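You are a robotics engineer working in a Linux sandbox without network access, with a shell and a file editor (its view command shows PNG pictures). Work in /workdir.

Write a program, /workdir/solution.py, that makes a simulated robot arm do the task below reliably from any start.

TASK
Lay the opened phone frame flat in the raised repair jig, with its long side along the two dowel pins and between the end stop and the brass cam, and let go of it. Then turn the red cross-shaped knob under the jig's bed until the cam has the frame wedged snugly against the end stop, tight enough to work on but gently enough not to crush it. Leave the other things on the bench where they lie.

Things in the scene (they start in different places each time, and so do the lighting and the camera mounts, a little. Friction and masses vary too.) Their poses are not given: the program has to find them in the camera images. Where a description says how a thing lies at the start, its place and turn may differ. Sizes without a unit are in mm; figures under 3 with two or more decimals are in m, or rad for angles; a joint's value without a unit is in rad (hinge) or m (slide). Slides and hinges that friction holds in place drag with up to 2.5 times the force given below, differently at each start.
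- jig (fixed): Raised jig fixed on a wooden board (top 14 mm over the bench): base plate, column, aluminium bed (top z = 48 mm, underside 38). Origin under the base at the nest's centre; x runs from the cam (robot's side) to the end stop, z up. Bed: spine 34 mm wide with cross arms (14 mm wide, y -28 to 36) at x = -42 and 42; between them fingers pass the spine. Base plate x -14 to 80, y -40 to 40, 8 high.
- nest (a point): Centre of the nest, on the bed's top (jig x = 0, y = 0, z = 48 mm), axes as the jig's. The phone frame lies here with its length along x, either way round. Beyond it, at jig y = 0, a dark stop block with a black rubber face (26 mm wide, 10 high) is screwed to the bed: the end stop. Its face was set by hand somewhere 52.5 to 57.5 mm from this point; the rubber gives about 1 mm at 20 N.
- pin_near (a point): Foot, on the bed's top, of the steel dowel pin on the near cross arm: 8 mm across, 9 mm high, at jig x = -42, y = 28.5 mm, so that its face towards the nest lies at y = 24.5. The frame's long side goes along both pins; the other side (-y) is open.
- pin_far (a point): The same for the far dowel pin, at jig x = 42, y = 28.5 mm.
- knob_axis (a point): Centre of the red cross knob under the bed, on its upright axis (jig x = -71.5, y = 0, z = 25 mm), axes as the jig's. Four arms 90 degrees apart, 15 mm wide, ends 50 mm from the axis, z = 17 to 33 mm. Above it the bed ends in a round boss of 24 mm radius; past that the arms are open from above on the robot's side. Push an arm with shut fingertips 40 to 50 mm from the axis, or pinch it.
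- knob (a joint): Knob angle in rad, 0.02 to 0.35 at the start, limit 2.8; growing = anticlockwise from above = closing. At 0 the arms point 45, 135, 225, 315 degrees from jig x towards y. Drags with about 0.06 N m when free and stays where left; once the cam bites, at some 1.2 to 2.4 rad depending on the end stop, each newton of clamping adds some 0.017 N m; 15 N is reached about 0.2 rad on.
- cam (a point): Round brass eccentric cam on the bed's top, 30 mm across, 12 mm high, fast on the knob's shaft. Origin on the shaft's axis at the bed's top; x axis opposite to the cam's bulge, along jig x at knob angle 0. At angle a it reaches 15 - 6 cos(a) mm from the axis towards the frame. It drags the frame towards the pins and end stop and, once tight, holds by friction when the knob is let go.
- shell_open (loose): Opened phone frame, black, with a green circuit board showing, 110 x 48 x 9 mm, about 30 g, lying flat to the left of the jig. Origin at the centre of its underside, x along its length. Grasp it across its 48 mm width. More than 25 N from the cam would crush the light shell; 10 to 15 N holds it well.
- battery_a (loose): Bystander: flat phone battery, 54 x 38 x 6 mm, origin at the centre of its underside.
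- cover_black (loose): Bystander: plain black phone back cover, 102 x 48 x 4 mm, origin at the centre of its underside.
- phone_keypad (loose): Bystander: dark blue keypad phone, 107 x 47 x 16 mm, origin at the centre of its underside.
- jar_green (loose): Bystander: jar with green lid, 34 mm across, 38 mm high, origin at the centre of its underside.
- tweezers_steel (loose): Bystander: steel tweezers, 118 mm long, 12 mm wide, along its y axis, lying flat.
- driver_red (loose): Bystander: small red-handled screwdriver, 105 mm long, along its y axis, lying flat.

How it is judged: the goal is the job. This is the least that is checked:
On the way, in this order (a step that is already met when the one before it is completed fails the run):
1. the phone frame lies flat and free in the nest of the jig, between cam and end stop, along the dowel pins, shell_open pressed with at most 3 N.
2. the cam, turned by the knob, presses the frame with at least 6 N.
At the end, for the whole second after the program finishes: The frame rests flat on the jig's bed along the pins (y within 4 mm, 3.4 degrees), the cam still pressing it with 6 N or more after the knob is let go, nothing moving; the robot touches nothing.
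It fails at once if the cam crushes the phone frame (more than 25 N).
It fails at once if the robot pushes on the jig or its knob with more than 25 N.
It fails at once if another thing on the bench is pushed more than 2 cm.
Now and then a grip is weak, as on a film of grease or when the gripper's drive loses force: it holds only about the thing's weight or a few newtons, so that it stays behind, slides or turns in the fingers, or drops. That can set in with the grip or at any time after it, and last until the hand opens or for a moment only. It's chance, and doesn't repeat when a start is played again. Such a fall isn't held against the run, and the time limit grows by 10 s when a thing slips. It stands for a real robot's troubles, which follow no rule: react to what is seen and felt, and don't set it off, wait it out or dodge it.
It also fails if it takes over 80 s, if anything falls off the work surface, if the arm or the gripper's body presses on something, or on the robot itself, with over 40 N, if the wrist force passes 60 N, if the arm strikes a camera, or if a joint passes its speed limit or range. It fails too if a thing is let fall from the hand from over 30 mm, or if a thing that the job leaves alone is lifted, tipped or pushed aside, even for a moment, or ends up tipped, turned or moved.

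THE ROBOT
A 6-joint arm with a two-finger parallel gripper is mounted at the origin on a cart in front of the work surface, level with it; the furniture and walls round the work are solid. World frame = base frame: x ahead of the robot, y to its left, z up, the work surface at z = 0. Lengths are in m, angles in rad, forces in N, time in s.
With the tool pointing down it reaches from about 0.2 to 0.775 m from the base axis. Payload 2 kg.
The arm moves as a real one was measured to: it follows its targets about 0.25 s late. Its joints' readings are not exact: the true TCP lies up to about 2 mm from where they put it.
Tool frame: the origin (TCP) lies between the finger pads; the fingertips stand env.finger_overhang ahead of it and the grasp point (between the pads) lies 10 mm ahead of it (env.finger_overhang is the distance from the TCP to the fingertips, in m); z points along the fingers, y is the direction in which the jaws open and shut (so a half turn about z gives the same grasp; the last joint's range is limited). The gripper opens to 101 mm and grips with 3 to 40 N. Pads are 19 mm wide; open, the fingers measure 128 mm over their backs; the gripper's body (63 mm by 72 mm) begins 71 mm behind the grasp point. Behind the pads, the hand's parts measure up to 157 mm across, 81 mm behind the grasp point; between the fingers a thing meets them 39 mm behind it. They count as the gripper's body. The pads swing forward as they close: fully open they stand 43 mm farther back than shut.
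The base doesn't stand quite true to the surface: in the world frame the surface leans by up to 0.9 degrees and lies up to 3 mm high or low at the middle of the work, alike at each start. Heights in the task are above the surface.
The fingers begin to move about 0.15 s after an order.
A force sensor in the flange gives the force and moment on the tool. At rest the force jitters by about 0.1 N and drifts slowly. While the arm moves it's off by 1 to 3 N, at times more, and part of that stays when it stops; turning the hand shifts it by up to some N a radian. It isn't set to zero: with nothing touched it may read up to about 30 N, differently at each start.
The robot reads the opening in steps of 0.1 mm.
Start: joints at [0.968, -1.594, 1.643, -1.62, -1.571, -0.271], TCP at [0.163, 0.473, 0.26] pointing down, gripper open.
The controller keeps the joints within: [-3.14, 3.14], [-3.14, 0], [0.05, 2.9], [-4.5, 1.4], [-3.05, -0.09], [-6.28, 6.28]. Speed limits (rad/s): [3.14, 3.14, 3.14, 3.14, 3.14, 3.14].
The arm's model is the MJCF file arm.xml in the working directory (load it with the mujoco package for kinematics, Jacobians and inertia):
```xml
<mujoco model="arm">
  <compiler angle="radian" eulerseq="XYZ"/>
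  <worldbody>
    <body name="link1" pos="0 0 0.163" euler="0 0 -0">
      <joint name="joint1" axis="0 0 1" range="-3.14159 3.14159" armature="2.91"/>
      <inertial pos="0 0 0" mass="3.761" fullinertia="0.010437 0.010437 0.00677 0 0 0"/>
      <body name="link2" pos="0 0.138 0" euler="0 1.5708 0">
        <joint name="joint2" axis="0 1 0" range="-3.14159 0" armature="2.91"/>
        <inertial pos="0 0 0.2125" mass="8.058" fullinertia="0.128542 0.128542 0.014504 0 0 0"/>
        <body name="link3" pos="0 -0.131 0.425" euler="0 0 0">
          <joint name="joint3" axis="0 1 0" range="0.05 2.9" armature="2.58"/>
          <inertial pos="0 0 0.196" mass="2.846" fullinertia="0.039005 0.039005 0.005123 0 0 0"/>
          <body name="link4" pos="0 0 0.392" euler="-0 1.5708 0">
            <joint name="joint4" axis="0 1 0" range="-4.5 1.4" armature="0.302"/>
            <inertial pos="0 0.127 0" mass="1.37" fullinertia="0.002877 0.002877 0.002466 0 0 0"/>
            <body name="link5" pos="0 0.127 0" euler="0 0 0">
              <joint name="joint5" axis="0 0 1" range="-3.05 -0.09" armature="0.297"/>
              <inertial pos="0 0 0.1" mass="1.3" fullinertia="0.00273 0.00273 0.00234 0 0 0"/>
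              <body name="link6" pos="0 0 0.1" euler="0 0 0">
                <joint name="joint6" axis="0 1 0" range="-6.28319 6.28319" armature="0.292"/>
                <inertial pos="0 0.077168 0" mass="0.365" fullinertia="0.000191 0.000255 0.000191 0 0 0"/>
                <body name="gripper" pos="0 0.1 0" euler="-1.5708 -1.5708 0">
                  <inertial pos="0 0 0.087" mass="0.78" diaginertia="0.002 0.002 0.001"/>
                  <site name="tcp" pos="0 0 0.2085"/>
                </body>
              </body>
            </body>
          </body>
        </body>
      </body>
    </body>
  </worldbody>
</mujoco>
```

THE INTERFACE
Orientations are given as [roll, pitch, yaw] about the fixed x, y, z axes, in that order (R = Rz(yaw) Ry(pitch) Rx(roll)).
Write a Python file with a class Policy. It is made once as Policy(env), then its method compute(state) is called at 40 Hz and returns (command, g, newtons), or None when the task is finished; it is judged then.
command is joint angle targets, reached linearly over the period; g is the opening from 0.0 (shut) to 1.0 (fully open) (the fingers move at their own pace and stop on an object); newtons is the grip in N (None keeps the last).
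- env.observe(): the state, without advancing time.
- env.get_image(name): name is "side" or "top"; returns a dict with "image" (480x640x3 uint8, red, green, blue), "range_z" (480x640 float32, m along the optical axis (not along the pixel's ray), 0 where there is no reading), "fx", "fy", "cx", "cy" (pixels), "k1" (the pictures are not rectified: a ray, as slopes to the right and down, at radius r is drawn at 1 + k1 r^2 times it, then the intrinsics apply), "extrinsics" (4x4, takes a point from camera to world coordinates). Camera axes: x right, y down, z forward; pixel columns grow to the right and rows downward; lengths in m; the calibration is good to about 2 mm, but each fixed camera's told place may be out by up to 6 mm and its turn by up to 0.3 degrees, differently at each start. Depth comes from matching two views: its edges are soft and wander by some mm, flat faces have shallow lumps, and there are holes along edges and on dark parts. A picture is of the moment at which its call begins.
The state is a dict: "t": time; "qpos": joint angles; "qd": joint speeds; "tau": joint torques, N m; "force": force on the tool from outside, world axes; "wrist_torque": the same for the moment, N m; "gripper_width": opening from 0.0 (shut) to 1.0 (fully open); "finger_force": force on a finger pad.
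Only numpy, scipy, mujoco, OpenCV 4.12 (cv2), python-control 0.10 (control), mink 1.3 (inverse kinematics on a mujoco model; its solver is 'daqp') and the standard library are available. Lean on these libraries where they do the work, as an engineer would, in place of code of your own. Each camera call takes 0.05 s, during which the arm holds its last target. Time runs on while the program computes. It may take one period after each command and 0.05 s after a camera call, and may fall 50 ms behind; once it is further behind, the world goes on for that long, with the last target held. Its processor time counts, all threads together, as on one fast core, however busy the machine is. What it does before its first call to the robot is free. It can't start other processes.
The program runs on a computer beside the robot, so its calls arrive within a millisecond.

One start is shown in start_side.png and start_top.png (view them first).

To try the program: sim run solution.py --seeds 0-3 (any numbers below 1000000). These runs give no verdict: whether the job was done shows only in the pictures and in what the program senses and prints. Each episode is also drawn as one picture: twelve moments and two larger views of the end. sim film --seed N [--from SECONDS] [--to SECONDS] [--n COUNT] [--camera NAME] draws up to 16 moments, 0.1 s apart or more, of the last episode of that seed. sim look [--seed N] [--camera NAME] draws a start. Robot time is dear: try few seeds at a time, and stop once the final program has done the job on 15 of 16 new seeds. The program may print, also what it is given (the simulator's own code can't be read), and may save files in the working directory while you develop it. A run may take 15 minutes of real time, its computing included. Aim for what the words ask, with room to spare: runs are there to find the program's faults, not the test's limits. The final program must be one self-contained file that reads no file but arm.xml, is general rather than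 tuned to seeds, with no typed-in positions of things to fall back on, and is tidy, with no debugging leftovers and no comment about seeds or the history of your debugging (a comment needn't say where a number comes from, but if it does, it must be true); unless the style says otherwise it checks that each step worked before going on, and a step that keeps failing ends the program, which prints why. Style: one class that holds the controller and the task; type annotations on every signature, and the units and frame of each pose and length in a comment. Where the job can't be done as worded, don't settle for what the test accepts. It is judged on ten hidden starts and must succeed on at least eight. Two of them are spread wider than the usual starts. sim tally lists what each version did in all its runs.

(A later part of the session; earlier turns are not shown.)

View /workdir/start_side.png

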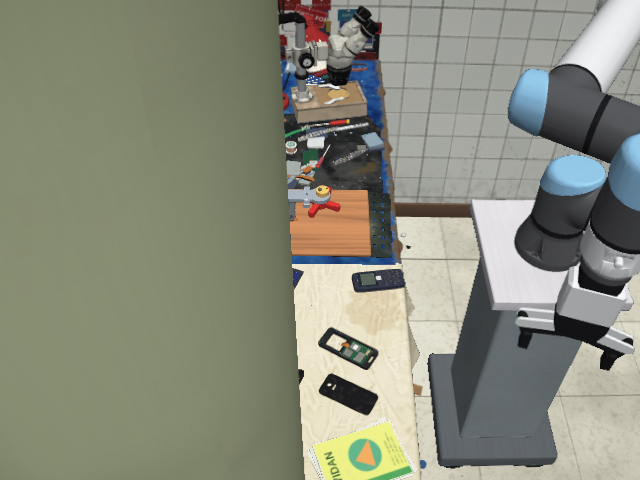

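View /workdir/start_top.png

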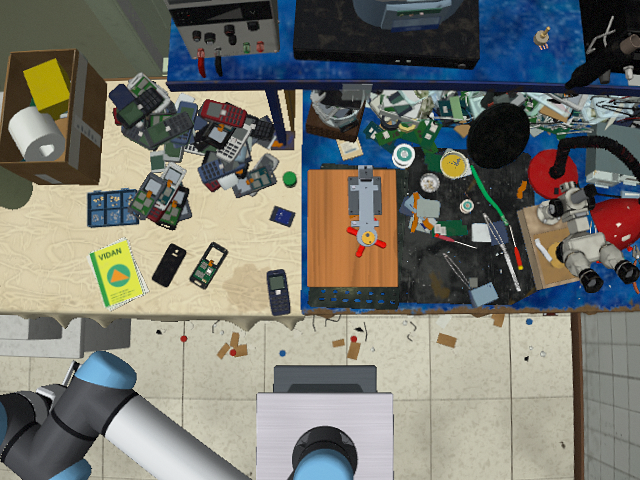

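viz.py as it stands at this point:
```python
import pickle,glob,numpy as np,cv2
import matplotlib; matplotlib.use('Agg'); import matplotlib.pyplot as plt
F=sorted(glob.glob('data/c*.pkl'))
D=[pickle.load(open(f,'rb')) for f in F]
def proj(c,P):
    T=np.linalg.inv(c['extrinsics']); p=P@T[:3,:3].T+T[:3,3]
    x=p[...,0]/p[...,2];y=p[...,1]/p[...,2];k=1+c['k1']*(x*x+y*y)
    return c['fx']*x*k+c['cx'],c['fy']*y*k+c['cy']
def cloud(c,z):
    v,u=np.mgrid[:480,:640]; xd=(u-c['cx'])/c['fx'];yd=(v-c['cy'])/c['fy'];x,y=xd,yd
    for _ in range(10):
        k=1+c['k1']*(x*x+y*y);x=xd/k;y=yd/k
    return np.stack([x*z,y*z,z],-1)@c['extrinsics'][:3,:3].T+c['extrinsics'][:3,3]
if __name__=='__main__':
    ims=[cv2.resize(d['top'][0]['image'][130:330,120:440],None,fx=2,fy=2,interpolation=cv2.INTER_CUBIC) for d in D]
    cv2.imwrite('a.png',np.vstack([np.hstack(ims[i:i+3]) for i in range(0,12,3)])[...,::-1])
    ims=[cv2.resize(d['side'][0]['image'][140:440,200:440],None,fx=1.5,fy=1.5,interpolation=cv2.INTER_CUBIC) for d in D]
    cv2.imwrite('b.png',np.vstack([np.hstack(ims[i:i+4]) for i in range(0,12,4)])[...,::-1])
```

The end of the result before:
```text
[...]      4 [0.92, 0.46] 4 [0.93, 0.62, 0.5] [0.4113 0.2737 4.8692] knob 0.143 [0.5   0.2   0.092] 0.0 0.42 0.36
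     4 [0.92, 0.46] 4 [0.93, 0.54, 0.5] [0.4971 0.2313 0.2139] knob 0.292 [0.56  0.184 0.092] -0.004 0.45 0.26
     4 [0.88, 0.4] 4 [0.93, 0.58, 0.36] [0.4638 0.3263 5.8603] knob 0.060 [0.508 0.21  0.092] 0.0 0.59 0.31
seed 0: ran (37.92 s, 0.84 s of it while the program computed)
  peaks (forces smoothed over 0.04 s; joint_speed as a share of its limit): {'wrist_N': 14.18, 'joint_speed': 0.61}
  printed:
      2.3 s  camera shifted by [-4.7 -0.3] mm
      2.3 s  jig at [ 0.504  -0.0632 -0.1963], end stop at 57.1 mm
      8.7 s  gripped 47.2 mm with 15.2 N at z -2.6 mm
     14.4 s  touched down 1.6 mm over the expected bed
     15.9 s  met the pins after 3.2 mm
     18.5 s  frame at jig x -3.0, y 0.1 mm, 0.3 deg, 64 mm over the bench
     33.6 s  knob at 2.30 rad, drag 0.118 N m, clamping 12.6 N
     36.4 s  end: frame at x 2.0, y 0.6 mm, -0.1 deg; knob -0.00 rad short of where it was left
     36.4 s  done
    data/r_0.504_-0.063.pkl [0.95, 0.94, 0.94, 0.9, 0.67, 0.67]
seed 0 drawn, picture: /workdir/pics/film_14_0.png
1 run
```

```bash
cd /workdir; cat > pr.py <<'E'
from viz import *
import sys
r=pickle.load(open(sys.argv[1],'rb'));L=r['log']
A=lambda k:np.array([l[k] for l in L]); t=A('t')
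fig,ax=plt.subplots(4,2,figsize=(20,15));ax=ax.ravel()
ax[0].plot(t,A('F'));ax[0].set_ylim(-15,20);ax[2].plot(t,A('S'));ax[4].plot(t,A('tcp')[:,2]);ax[4].set_ylim(0,.14);ax[6].plot(t,A('gripper_width')*101);ax[6].plot(t,A('finger_force'))
m=np.array([l['where'].endswith('_clamp') for l in L])
if m.any():
  yaw=np.unwrap(np.arctan2(A('R')[m,1,0],A('R')[m,0,0]));a=yaw-r['jig'][2]-.75*np.pi;a-=np.round(a[0]/np.pi)*np.pi
  ax[1].plot(a,A('K')[m],'.-');ax[3].plot(a,np.einsum('nij,ni->nj',A('R')[m],A('S')[m]));ax[3].plot(a,np.einsum('nij,ni->nj',A('R')[m],A('F')[m]),':');ax[5].plot(a,A('M')[m,2])
ims=[]
for _,c,_,_ in r['shots']:
    j=r['jig'];X,Y=np.meshgrid(np.arange(-.13,.11,.0005),np.arange(.07,-.07,-.0005));cs,sn=np.cos(j[2]),np.sin(j[2])
    u,v=proj(c,np.stack([j[0]+cs*X-sn*Y,j[1]+sn*X+cs*Y,X*0+r['bed']],-1)-r['shift']);ims.append(cv2.remap(c['image'],u.astype('f4'),v.astype('f4'),cv2.INTER_CUBIC))
ax[7].imshow(np.hstack(ims[-3:]))
for a in ax[:7]:a.grid()
plt.tight_layout();plt.savefig('a.png',dpi=90)
E
python pr.py data/r_0.504_-0.063.pkl
```

View /workdir/a.png

View /workdir/pics/film_14_0.png

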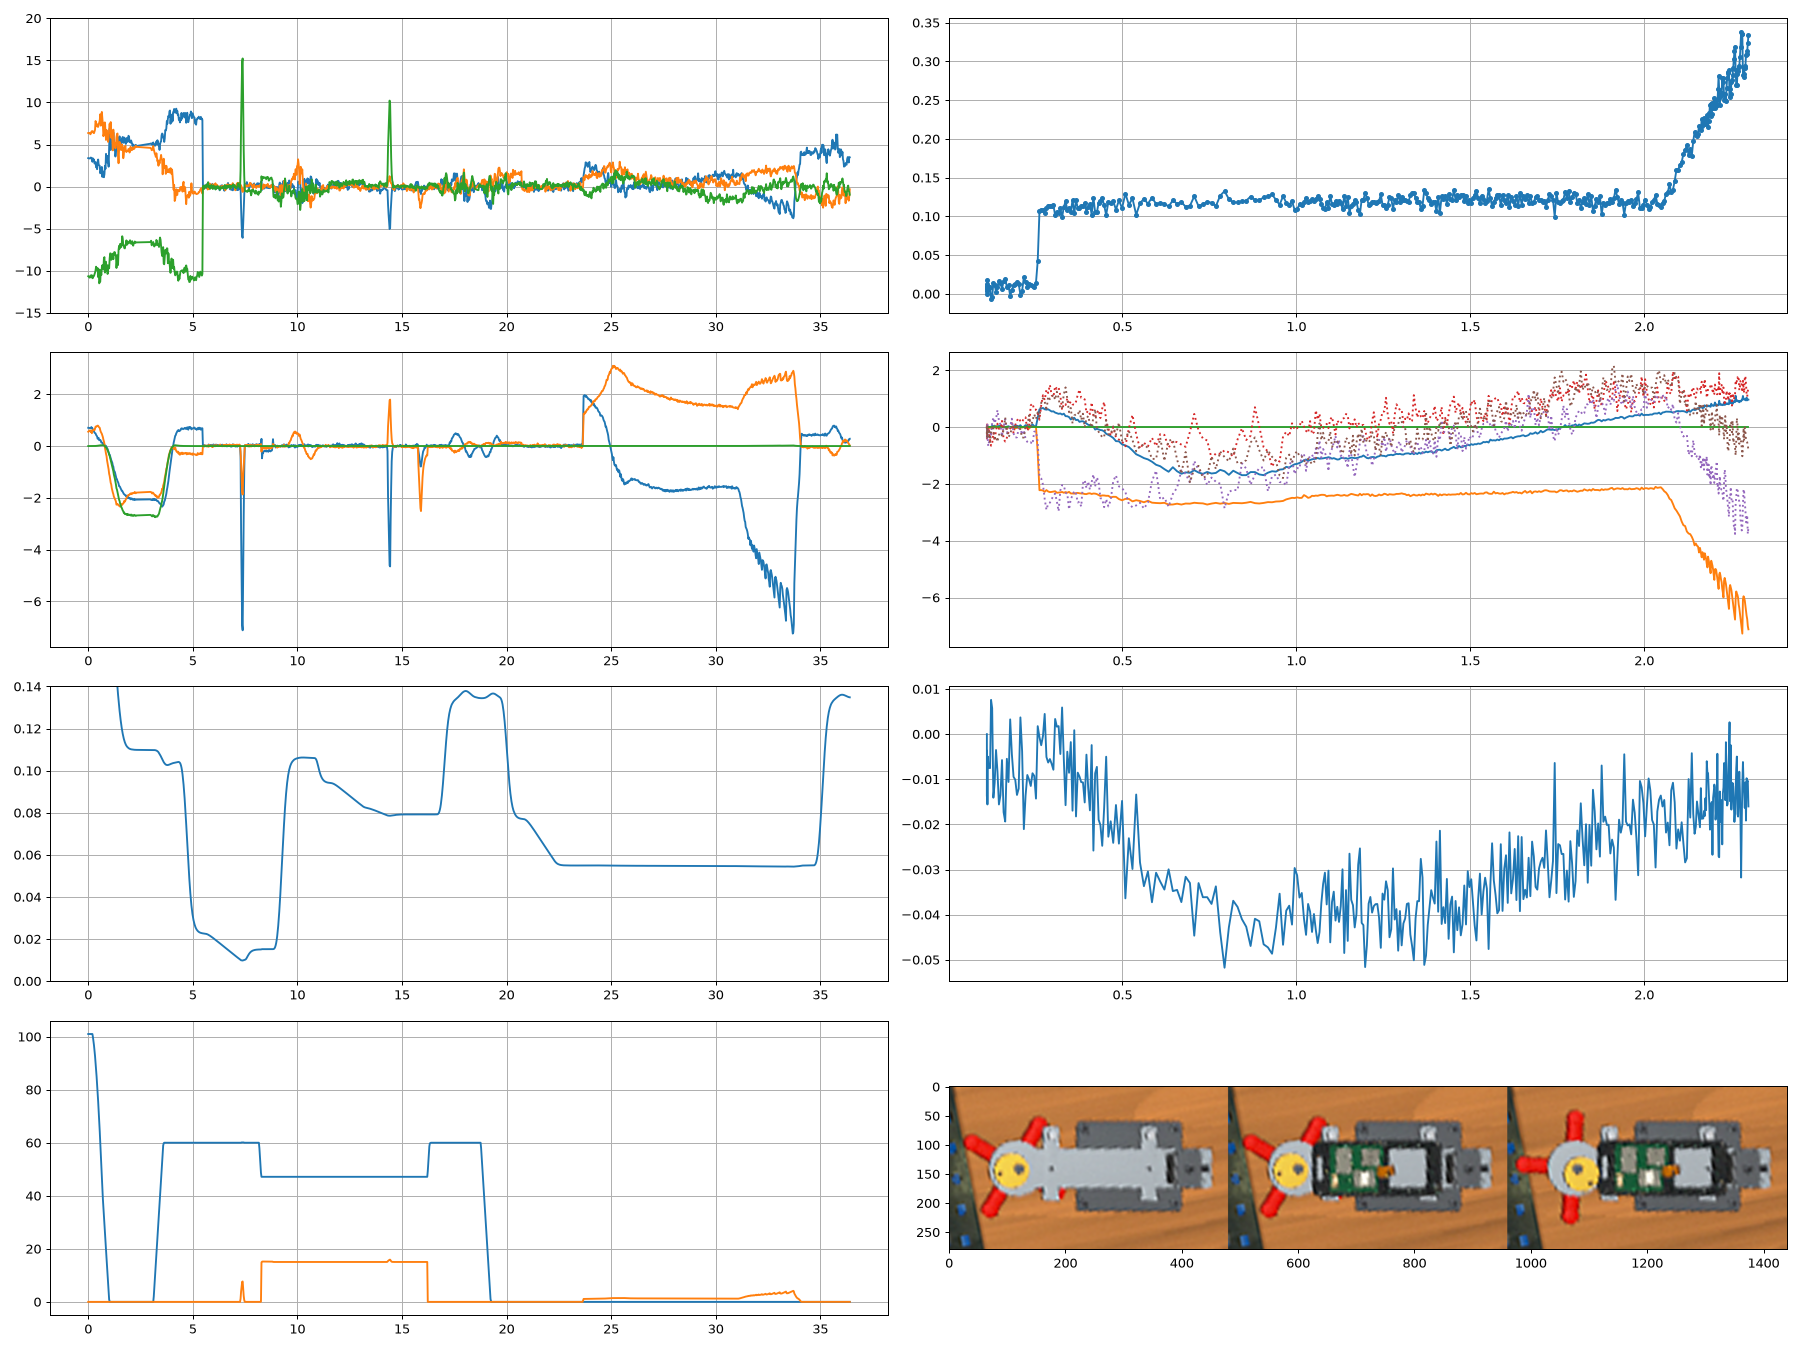

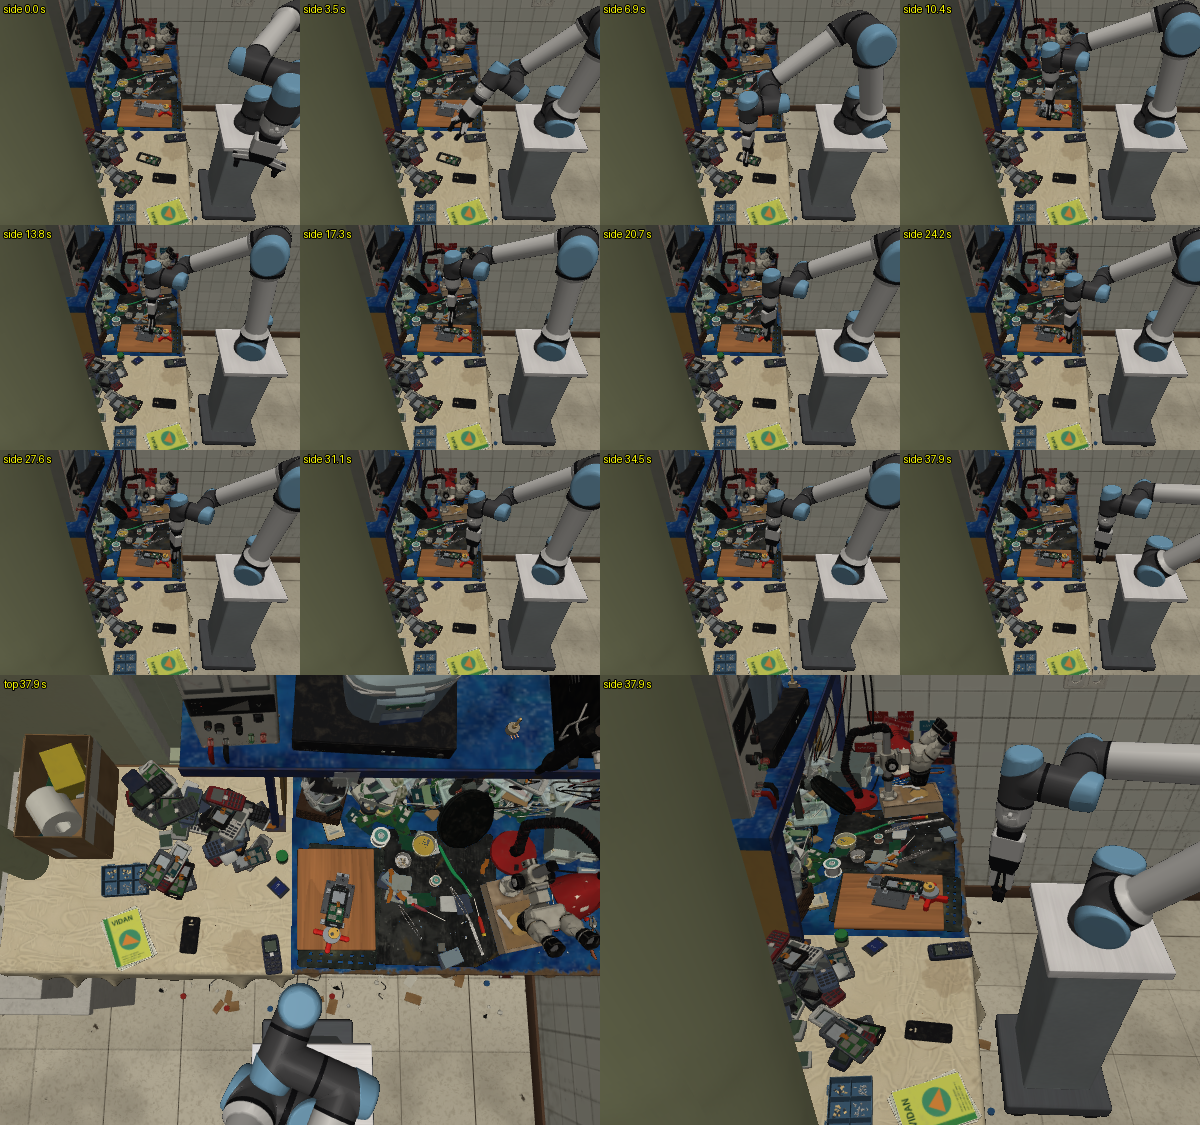

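```bash
cd /workdir; sim run dev.py --seeds 1-7; cat > kn.py <<'E'
from viz import *
fig,ax=plt.subplots(2,1,figsize=(18,14))
import os,sys
for f in sorted(glob.glob('data/r_*.pkl'),key=os.path.getmtime)[-int(sys.argv[1]):]:
    r=pickle.load(open(f,'rb'));L=r['log'];A=lambda k:np.array([l[k] for l in L])
    m=np.array([l['where'].endswith('_clamp') for l in L])
    if not m.any():continue
    yaw=np.unwrap(np.arctan2(A('R')[m,1,0],A('R')[m,0,0]));a=yaw-r['jig'][2]-.75*np.pi;a-=np.round(a[0]/np.pi)*np.pi;K=A('K')[m]
    ax[0].plot(a,K);d=np.median(K[(a>.8)&(a<1.15)]);re=15-6*np.cos(a);i=np.where(K<d+.03)[0][-1];k=np.polyfit(re[i:],K[i:]-d,1);r0=-k[1]/k[0]
    ax[1].plot(re-r0,K-d,label=f);print(f,'drag %.3f slope %.3f bite %.2f squeeze %.2f mm, dangle %.2f, stop %.1f vision %.1f'%(d,k[0],np.arccos((15-r0)/6),re[-1]-r0,a[-1]-np.arccos((15-r0)/6),r0-71.5+110,r['free'][1]*1e3))
ax[1].set_xlim(-1,2);ax[1].legend();ax[0].grid();ax[1].grid();plt.tight_layout();plt.savefig('a.png',dpi=80)
E
python kn.py 8
```

View /workdir/a.png

```text
seed 1: ran (35.34 s, 1.04 s of it while the program computed)
  peaks (forces smoothed over 0.04 s; joint_speed as a share of its limit): {'wrist_N': 13.77, 'joint_speed': 0.52}
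  printed:
      2.2 s  camera shifted by [ 3.8 -6.8] mm
      2.2 s  jig at [ 0.5552 -0.1152  0.1791], end stop at 54.3 mm
      8.6 s  gripped 47.3 mm with 14.6 N at z -2.6 mm
     14.4 s  touched down 1.3 mm over the expected bed
     15.8 s  met the pins after 3.1 mm
     18.5 s  frame at jig x -4.6, y 0.8 mm, -0.1 deg, 63 mm over the bench
     30.9 s  knob at 1.79 rad, drag 0.104 N m, clamping 12.6 N
     33.9 s  end: frame at x -0.4, y 0.9 mm, -0.1 deg; knob -0.01 rad short of where it was left
     33.9 s  done
    data/r_0.556_-0.115.pkl [0.95, 0.94, 0.93, 0.88, 0.67, 0.67]
seed 2: ran (36.98 s, 0.92 s of it while the program computed)
  peaks (forces smoothed over 0.04 s; joint_speed as a share of its limit): {'wrist_N': 12.56, 'joint_speed': 0.54}
  printed:
      2.3 s  camera shifted by [-5.8 -1.8] mm
      2.3 s  jig at [ 0.5544 -0.0432 -0.1612], end stop at 56.4 mm
      8.5 s  gripped 47.2 mm with 15.1 N at z -2.7 mm
     14.3 s  touched down 1.3 mm over the expected bed
     15.7 s  met the pins after 2.9 mm
     18.4 s  frame at jig x -3.7, y -0.3 mm, 0.4 deg, 63 mm over the bench
     32.5 s  knob at 2.04 rad, drag 0.192 N m, clamping 12.7 N
     35.4 s  end: frame at x 0.8, y 0.4 mm, -0.2 deg; knob -0.01 rad short of where it was left
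     35.4 s  done
    data/r_0.555_-0.043.pkl [0.95, 0.94, 0.92, 0.91, 0.62, 0.62]
seed 3: ran (34.97 s, 0.72 s of it while the program computed)
  peaks (forces smoothed over 0.04 s; joint_speed as a share of its limit): {'wrist_N': 11.66, 'joint_speed': 0.77}
  printed:
      2.2 s  camera shifted by [-0.1  4.3] mm
      2.2 s  jig at [ 0.5867 -0.0531  0.0346], end stop at 53.4 mm
      9.5 s  gripped 47.2 mm with 14.8 N at z -2.9 mm
     15.2 s  touched down 1.9 mm over the expected bed
     16.8 s  met the pins after 3.7 mm
     19.5 s  frame at jig x -2.9, y 0.2 mm, -0.1 deg, 64 mm over the bench
     30.6 s  knob at 1.55 rad, drag 0.115 N m, clamping 12.6 N
     33.5 s  end: frame at x -1.6, y 0.6 mm, -0.5 deg; knob -0.03 rad short of where it was left
     33.5 s  done
    data/r_0.587_-0.053.pkl [0.94, 0.94, 0.93, 0.93, 0.66, 0.65]
seed 4: ran (36.23 s, 0.62 s of it while the program computed)
  peaks (forces smoothed over 0.04 s; joint_speed as a share of its limit): {'wrist_N': 14.66, 'joint_speed': 0.49}
  printed:
      2.2 s  camera shifted by [ 3.6 -3.1] mm
      2.2 s  jig at [ 0.5511 -0.0989 -0.171 ], end stop at 55.8 mm
      8.2 s  gripped 47.3 mm with 14.5 N at z -1.8 mm
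     14.2 s  touched down 0.8 mm over the expected bed
     15.5 s  met the pins after 2.3 mm
     18.1 s  frame at jig x -5.3, y 0.6 mm, -0.2 deg, 63 mm over the bench
     31.8 s  knob at 2.06 rad, drag 0.219 N m, clamping 12.7 N
     34.7 s  end: frame at x 0.6, y 0.8 mm, -0.2 deg; knob 0.04 rad short of where it was left
     34.7 s  done
    data/r_0.551_-0.099.pkl [0.94, 0.93, 0.93, 0.92, 0.62, 0.6]
seed 5: ran (35.34 s, 0.72 s of it while the program computed)
  peaks (forces smoothed over 0.04 s; joint_speed as a share of its limit): {'wrist_N': 11.06, 'joint_speed': 0.74}
  printed:
      2.3 s  camera shifted by [-0.6 -0. ] mm
      2.3 s  jig at [ 0.5126 -0.0713 -0.0908], end stop at 53.1 mm
      9.2 s  gripped 47.2 mm with 15.1 N at z -2.1 mm
     15.0 s  touched down 1.5 mm over the expected bed
     16.4 s  met the pins after 3.3 mm
     19.1 s  frame at jig x -5.0, y 0.6 mm, 0.0 deg, 64 mm over the bench
     31.1 s  knob at 1.65 rad, drag -0.503 N m, clamping 12.9 N
     33.9 s  end: frame at x -1.3, y 0.9 mm, -0.1 deg; knob 0.03 rad short of where it was left
     33.9 s  done
    data/r_0.513_-0.071.pkl [0.94, 0.94, 0.92, 0.91, 0.6, 0.6]
seed 6: ran (13.42 s, 0.72 s of it while the program computed)
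  peaks (forces smoothed over 0.04 s; joint_speed as a share of its limit): {'wrist_N': 19.2, 'joint_speed': 0.53}
  printed:
      2.2 s  camera shifted by [ 1.5 -0. ] mm
      2.2 s  jig at [ 0.5566 -0.0748 -0.0501], end stop at 58.0 mm
      8.7 s  gripped 47.7 mm with 3.1 N at z -2.6 mm
      9.9 s  the frame slipped out of the hand
    Stopped at 12.0 s: the phone frame is not to be seen
    data/r_0.557_-0.075.pkl [0.94, 0.92, 0.65, 0.64, 0.55, 0.49]
seed 7: ran (35.33 s, 0.6 s of it while the program computed)
  peaks (forces smoothed over 0.04 s; joint_speed as a share of its limit): {'wrist_N': 10.46, 'joint_speed': 0.83}
  printed:
      2.2 s  camera shifted by [1.6 0.8] mm
      2.2 s  jig at [ 0.499  -0.0484 -0.1061], end stop at 54.5 mm
      9.4 s  gripped 47.3 mm with 14.3 N at z -2.3 mm
     15.0 s  touched down 2.1 mm over the expected bed
     16.6 s  met the pins after 3.0 mm
     19.1 s  frame at jig x -1.6, y 0.7 mm, -0.1 deg, 64 mm over the bench
     31.2 s  knob at 1.79 rad, drag 0.029 N m, clamping 12.7 N
     33.9 s  end: frame at x -0.8, y 0.8 mm, -0.3 deg; knob -0.03 rad short of where it was left
     33.9 s  done
    data/r_0.499_-0.048.pkl [0.94, 0.92, 0.92, 0.91, 0.61, 0.6]
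seed 1 drawn, picture: /workdir/pics/film_21_1.png
seed 2 drawn, picture: /workdir/pics/film_21_2.png
seed 3 drawn, picture: /workdir/pics/film_21_3.png
seed 4 drawn, picture: /workdir/pics/film_21_4.png
seed 5 drawn, picture: /workdir/pics/film_21_5.png
seed 6 drawn, picture: /workdir/pics/film_21_6.png
seed 7 drawn, picture: /workdir/pics/film_21_7.png
7 run
data/r_0.504_-0.063.pkl drag 0.119 slope 0.158 bite 2.05 squeeze 1.25 mm, dangle 0.25, stop 56.2 vision 57.1
data/r_0.556_-0.115.pkl drag 0.116 slope 0.177 bite 1.62 squeeze 1.02 mm, dangle 0.17, stop 53.8 vision 54.3
data/r_0.587_-0.053.pkl drag 0.108 slope 0.207 bite 1.39 squeeze 0.95 mm, dangle 0.16, stop 52.4 vision 53.4
data/r_0.551_-0.099.pkl drag 0.180 slope 0.183 bite 1.83 squeeze 1.27 mm, dangle 0.23, stop 55.0 vision 55.8
data/r_0.555_-0.043.pkl drag 0.169 slope 0.193 bite 1.83 squeeze 1.20 mm, dangle 0.21, stop 55.0 vision 56.4
data/r_0.513_-0.071.pkl drag -0.397 slope 0.521 bite 1.62 squeeze 0.21 mm, dangle 0.03, stop 53.8 vision 53.1
data/r_0.499_-0.048.pkl drag 0.067 slope 0.163 bite 1.62 squeeze 0.97 mm, dangle 0.16, stop 53.8 vision 54.5
```

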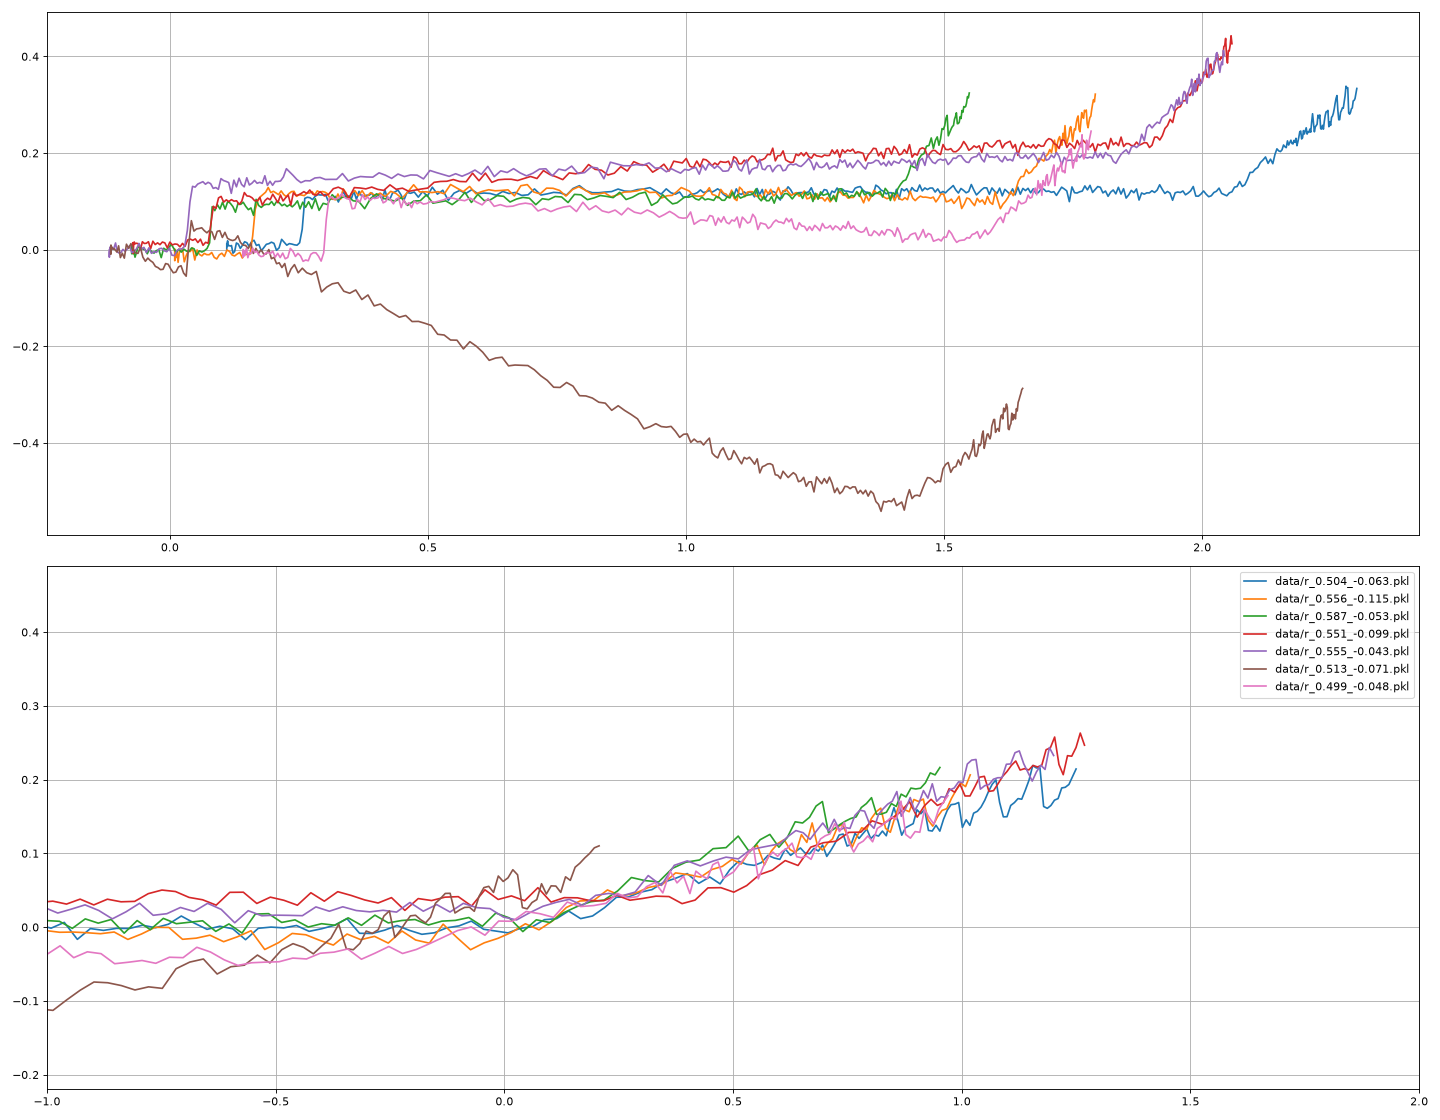

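```bash
cd /workdir; cat > t5.py <<'E'
from viz import *
fig,ax=plt.subplots(3,3,figsize=(20,14))
for i,f in enumerate(['0.513_-0.071','0.499_-0.048','0.551_-0.099']):
    r=pickle.load(open(f'data/r_{f}.pkl','rb'));L=r['log'];A=lambda k:np.array([l[k] for l in L]);t=A('t')
    ax[0,i].plot(t,A('wrist_torque'));ax[1,i].plot(t,np.einsum('nij,ni->nj',A('R'),A('wrist_torque')));ax[2,i].plot(t,np.unwrap(np.arctan2(A('R')[:,1,0],A('R')[:,0,0])));ax[2,i].plot(t,A('qpos')[:,5])
for a in ax.ravel():a.grid()
plt.tight_layout();plt.savefig('a.png',dpi=80)
r=pickle.load(open(f'data/r_0.557_-0.075.pkl','rb'))
cv2.imwrite('b.png',np.hstack([cv2.resize(r['shots'][i][1]['image'][130:380,150:440],None,fx=3,fy=3) for i in(0,-1)])[...,::-1])
for l in r['log']:
    if 8<l['t']<10.6:print(round(l['t'],2),l['tcp'].round(4),round(l['gripper_width']*101,1),round(l['finger_force'],1),l['F'].round(1))
E
python t5.py; sim film --seed 6 --from 8.5 --to 11 --n 12
```

View /workdir/a.png

View /workdir/b.png

```text
8.03 [0.4713 0.1902 0.0149] 60.0 0.0 [-0.1 -0.1 -0.5]
8.05 [0.4713 0.1902 0.015 ] 60.0 0.0 [-0.   0.  -0.5]
8.07 [0.4713 0.1902 0.015 ] 60.0 0.0 [ 0.1 -0.2 -0.6]
8.1 [0.4713 0.1901 0.015 ] 60.0 0.0 [-0.1 -0.2 -0.6]
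8.12 [0.4713 0.1902 0.015 ] 60.0 0.0 [ 0.1 -0.2 -0.6]
8.15 [0.4713 0.1902 0.015 ] 60.0 0.0 [-0.1 -0.  -0.5]
8.18 [0.4713 0.1902 0.015 ] 58.0 0.0 [-0.  -0.1 -0.7]
8.2 [0.4713 0.1902 0.0151] 54.9 0.0 [ 0.1 -0.4 -1. ]
8.22 [0.4713 0.1902 0.0151] 51.8 0.0 [ 0.  -0.  -0.9]
8.25 [0.4713 0.1902 0.0151] 48.6 0.0 [ 0.1  0.1 -1. ]
8.28 [0.4713 0.1902 0.0151] 47.3 13.9 [-0.9 -0.2  3.6]
8.3 [0.4714 0.1902 0.0152] 47.3 14.0 [-1.1 -0.1  1.6]
8.32 [0.4714 0.1902 0.0152] 47.3 14.1 [-0.8 -0.2  2. ]
8.35 [0.4714 0.1902 0.0152] 47.3 14.1 [-0.9 -0.2  1.8]
8.38 [0.4714 0.1902 0.0152] 47.3 14.1 [-0.6 -0.   1.8]
8.4 [0.4714 0.1902 0.0152] 47.3 14.0 [-0.5  0.   1.9]
8.43 [0.4714 0.1902 0.0152] 47.3 14.0 [-1.   0.2  1.7]
8.45 [0.4714 0.1902 0.0152] 47.3 14.0 [-0.6 -0.   1.8]
8.47 [0.4714 0.1902 0.0152] 47.2 15.0 [ 0.1 -0.  -0.5]
8.5 [0.4713 0.1902 0.0152] 47.5 6.9 [-0.2  0.1 -1.2]
8.53 [0.4713 0.1902 0.0151] 47.7 4.0 [-0.1  0.2 -1.1]
8.55 [0.4713 0.1902 0.0151] 47.7 3.5 [-0.1 -0.2 -0.7]
8.57 [0.4713 0.1902 0.0151] 47.7 3.2 [-0.1  0.2 -0.7]
8.6 [0.4713 0.1902 0.0151] 47.7 3.1 [-0.1  0.1 -0.6]
8.62 [0.4713 0.1902 0.0151] 47.7 3.1 [-0.  -0.2 -0.4]
8.65 [0.4713 0.1902 0.0151] 47.7 3.1 [-0.   0.2 -0.5]
8.68 [0.4713 0.1902 0.0151] 47.7 3.1 [ 0.1 -0.  -0.7]
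8.7 [0.4713 0.1902 0.0151] 47.7 3.1 [ 0.1 -0.  -0.4]
8.72 [0.4713 0.1902 0.0151] 47.7 3.1 [ 0.1 -0.2 -0.7]
8.75 [0.4713 0.1902 0.0151] 47.7 3.1 [-0.1 -0.1 -0.4]
8.78 [0.4713 0.1902 0.0151] 47.7 3.1 [-0.2 -0.3 -0.3]
8.8 [0.4713 0.1902 0.0151] 47.7 3.0 [-0.   0.2 -0.9]
8.82 [0.4713 0.1902 0.0151] 47.7 3.0 [-0.   0.1 -1. ]
8.85 [0.4712 0.1902 0.0152] 47.7 3.0 [-0.1  0.  -0.8]
8.88 [0.4712 0.1901 0.0153] 47.7 3.0 [-0.2  0.1 -1. ]
8.9 [0.4712 0.1901 0.0156] 47.7 3.0 [-0.1 -0.3 -1.2]
8.93 [0.4712 0.1901 0.0162] 47.7 2.9 [-0.3  0.  -1.3]
8.95 [0.4711 0.1901 0.0169] 47.7 2.8 [-0.3  0.6 -1.5]
8.97 [0.4711 0.1901 0.018 ] 47.7 2.6 [ 0.2  0.2 -1.8]
9.0 [0.4711 0.1901 0.0195] 47.7 2.8 [ 0.3  0.5 -1.4]
9.03 [0.4711 0.1901 0.0213] 47.6 2.9 [ 0.6  0.3 -1.3]
9.05 [0.4711 0.1901 0.0236] 46.8 0.0 [ 0.  -0.6 -1.1]
9.07 [0.4712 0.1901 0.0264] 42.4 0.0 [ 0.6 -0.4 -1.6]
9.1 [0.4712 0.1901 0.0295] 37.7 0.0 [-0.  -0.1 -1.8]
9.12 [0.4713 0.1901 0.0331] 32.9 0.0 [-0.   0.3 -1.2]
9.15 [0.4714 0.1902 0.037 ] 28.0 0.0 [-0.6  0.2 -0.9]
9.18 [0.4715 0.1902 0.0412] 23.0 0.0 [ 0.1 -0.8 -0.7]
9.2 [0.4717 0.1902 0.0453] 18.1 0.0 [ 0.2 -0.9  0.7]
9.22 [0.4719 0.1902 0.0493] 13.0 0.0 [ 0.5 -1.3  0.3]
9.25 [0.472  0.1902 0.0528] 7.9 0.0 [-0.3 -0.9 -0.3]
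9.28 [0.472  0.1903 0.0559] 2.8 0.0 [ 0.3 -0.6 -0.2]
9.3 [0.472  0.1903 0.0586] 0.4 0.0 [ 0.7 -0.3  0.1]
9.32 [0.472  0.1902 0.0609] 0.1 0.0 [ 0.8 -0.3 -0.5]
9.35 [0.4719 0.1902 0.0629] 0.0 0.0 [ 0.7  0.  -0.9]
9.38 [0.4718 0.1902 0.0646] 0.0 0.0 [ 1.3 -0.6 -0.3]
9.4 [0.4718 0.1902 0.066 ] -0.0 0.0 [ 0.7 -0.5 -0.8]
9.43 [0.4717 0.1902 0.0671] -0.0 0.0 [ 0.5 -0.4 -0.7]
9.45 [0.4716 0.1902 0.0681] -0.0 0.0 [ 0.1 -0.1 -0.8]
9.47 [0.4716 0.1902 0.0689] -0.0 0.0 [-0.2  0.1 -0.8]
9.5 [0.4715 0.1902 0.0696] -0.0 0.0 [ 0.1 -0.6 -0.8]
9.53 [0.4715 0.1902 0.0701] -0.0 0.0 [-0.1 -0.1 -0.9]
9.55 [0.4715 0.1902 0.0706] -0.0 0.0 [-0.1  0.  -0.6]
9.57 [0.4715 0.1902 0.0709] -0.0 0.0 [ 0.1 -0.1 -0.6]
9.6 [0.4714 0.1902 0.0712] -0.0 0.0 [ 0.4 -0.2 -0.7]
9.62 [0.4714 0.1902 0.0715] -0.0 0.0 [ 0.2 -0.2 -0.6]
9.65 [0.4714 0.1902 0.0717] -0.0 0.0 [ 0.2  0.1 -0.8]
9.68 [0.4714 0.1902 0.0719] -0.0 0.0 [ 0.1 -0.1 -0.7]
9.7 [0.4713 0.1902 0.072 ] -0.0 0.0 [ 0.3 -0.2 -0.9]
9.72 [0.4713 0.1902 0.0721] -0.0 0.0 [-0.   0.1 -0.7]
9.75 [0.4713 0.1902 0.0722] -0.0 0.0 [-0.1 -0.5 -1. ]
9.78 [0.4713 0.1902 0.0723] -0.0 0.0 [ 0.4  0.2 -0.8]
9.8 [0.4713 0.1902 0.0723] -0.0 0.0 [ 0.4 -0.4 -0.7]
9.82 [0.4713 0.1902 0.0724] -0.0 0.0 [ 0.2 -0.3 -0.9]
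9.85 [0.4713 0.1902 0.0724] -0.0 0.0 [0. 0. 0.]
9.88 [0.4713 0.1902 0.0725] -0.0 0.0 [ 0.2 -0.2 -0. ]
9.9 [0.4713 0.1902 0.0725] -0.0 0.0 [-0.1  0.1  0.1]
9.93 [0.4713 0.1902 0.0725] -0.0 0.0 [-0.  -0.1  0. ]
9.95 [0.4713 0.1902 0.0726] -0.0 0.0 [ 0.  -0.2 -0.2]
9.97 [0.4713 0.1902 0.0727] -0.0 0.0 [ 0.   0.  -0.1]
10.0 [0.4713 0.1902 0.0727] -0.0 0.0 [ 0.   0.  -0.1]
10.03 [0.4713 0.1902 0.0728] -0.0 0.0 [ 0.2 -0.   0.3]
10.05 [0.4713 0.1902 0.0729] -0.0 0.0 [ 0.3 -0.   0.1]
10.07 [0.4713 0.1902 0.0729] -0.0 0.0 [-0.   0.1  0.1]
10.1 [0.4713 0.1902 0.0731] -0.0 0.0 [-0.   0.2  0.1]
10.12 [0.4712 0.1902 0.0734] -0.0 0.0 [0.1 0.1 0.1]
10.15 [0.4712 0.1901 0.074 ] -0.0 0.0 [ 0.4 -0.1 -0.1]
10.18 [0.4712 0.1901 0.0748] -0.0 0.0 [ 0.4 -0.2 -0.4]
10.2 [0.4712 0.1901 0.076 ] -0.0 0.0 [ 0.1 -0.5 -0.5]
10.22 [0.4712 0.1901 0.0776] -0.0 0.0 [-0.3 -0.6 -0. ]
10.25 [0.4712 0.1901 0.0795] -0.0 0.0 [ 0.1 -0.2 -0.5]
10.28 [0.4712 0.1901 0.0818] -0.0 0.0 [ 0.2 -0.1 -0.4]
10.3 [0.4713 0.1901 0.0845] -0.0 0.0 [ 0.3 -0.7 -0.7]
10.32 [0.4713 0.1902 0.0876] -0.0 0.0 [-0.6 -0.3 -1. ]
10.35 [0.4714 0.1902 0.0909] -0.0 0.0 [-0.5  0.4 -1.2]
10.38 [0.4715 0.1902 0.0944] -0.0 0.0 [-0.5 -0.  -0.6]
10.4 [0.4716 0.1902 0.0981] -0.0 0.0 [-0.9 -0.1 -0.5]
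10.43 [0.4717 0.1902 0.1018] -0.0 0.0 [-0.5 -0.1 -0.6]
10.45 [0.4718 0.1902 0.1056] -0.0 0.0 [ 0.1  0.5 -0.2]
10.47 [0.4718 0.1902 0.1092] -0.0 0.0 [0.1 0.6 0.8]
10.5 [0.4719 0.1902 0.1126] -0.0 0.0 [-0.1  0.7  0.8]
10.53 [0.4719 0.1902 0.1157] -0.0 0.0 [0.4 0.5 0.2]
10.55 [0.4719 0.1902 0.1185] -0.0 0.0 [0.5 0.4 0.7]
10.57 [0.4719 0.1902 0.121 ] -0.0 0.0 [ 0.1 -0.9  1.2]
picture: /workdir/pics/part_0_6.png
```

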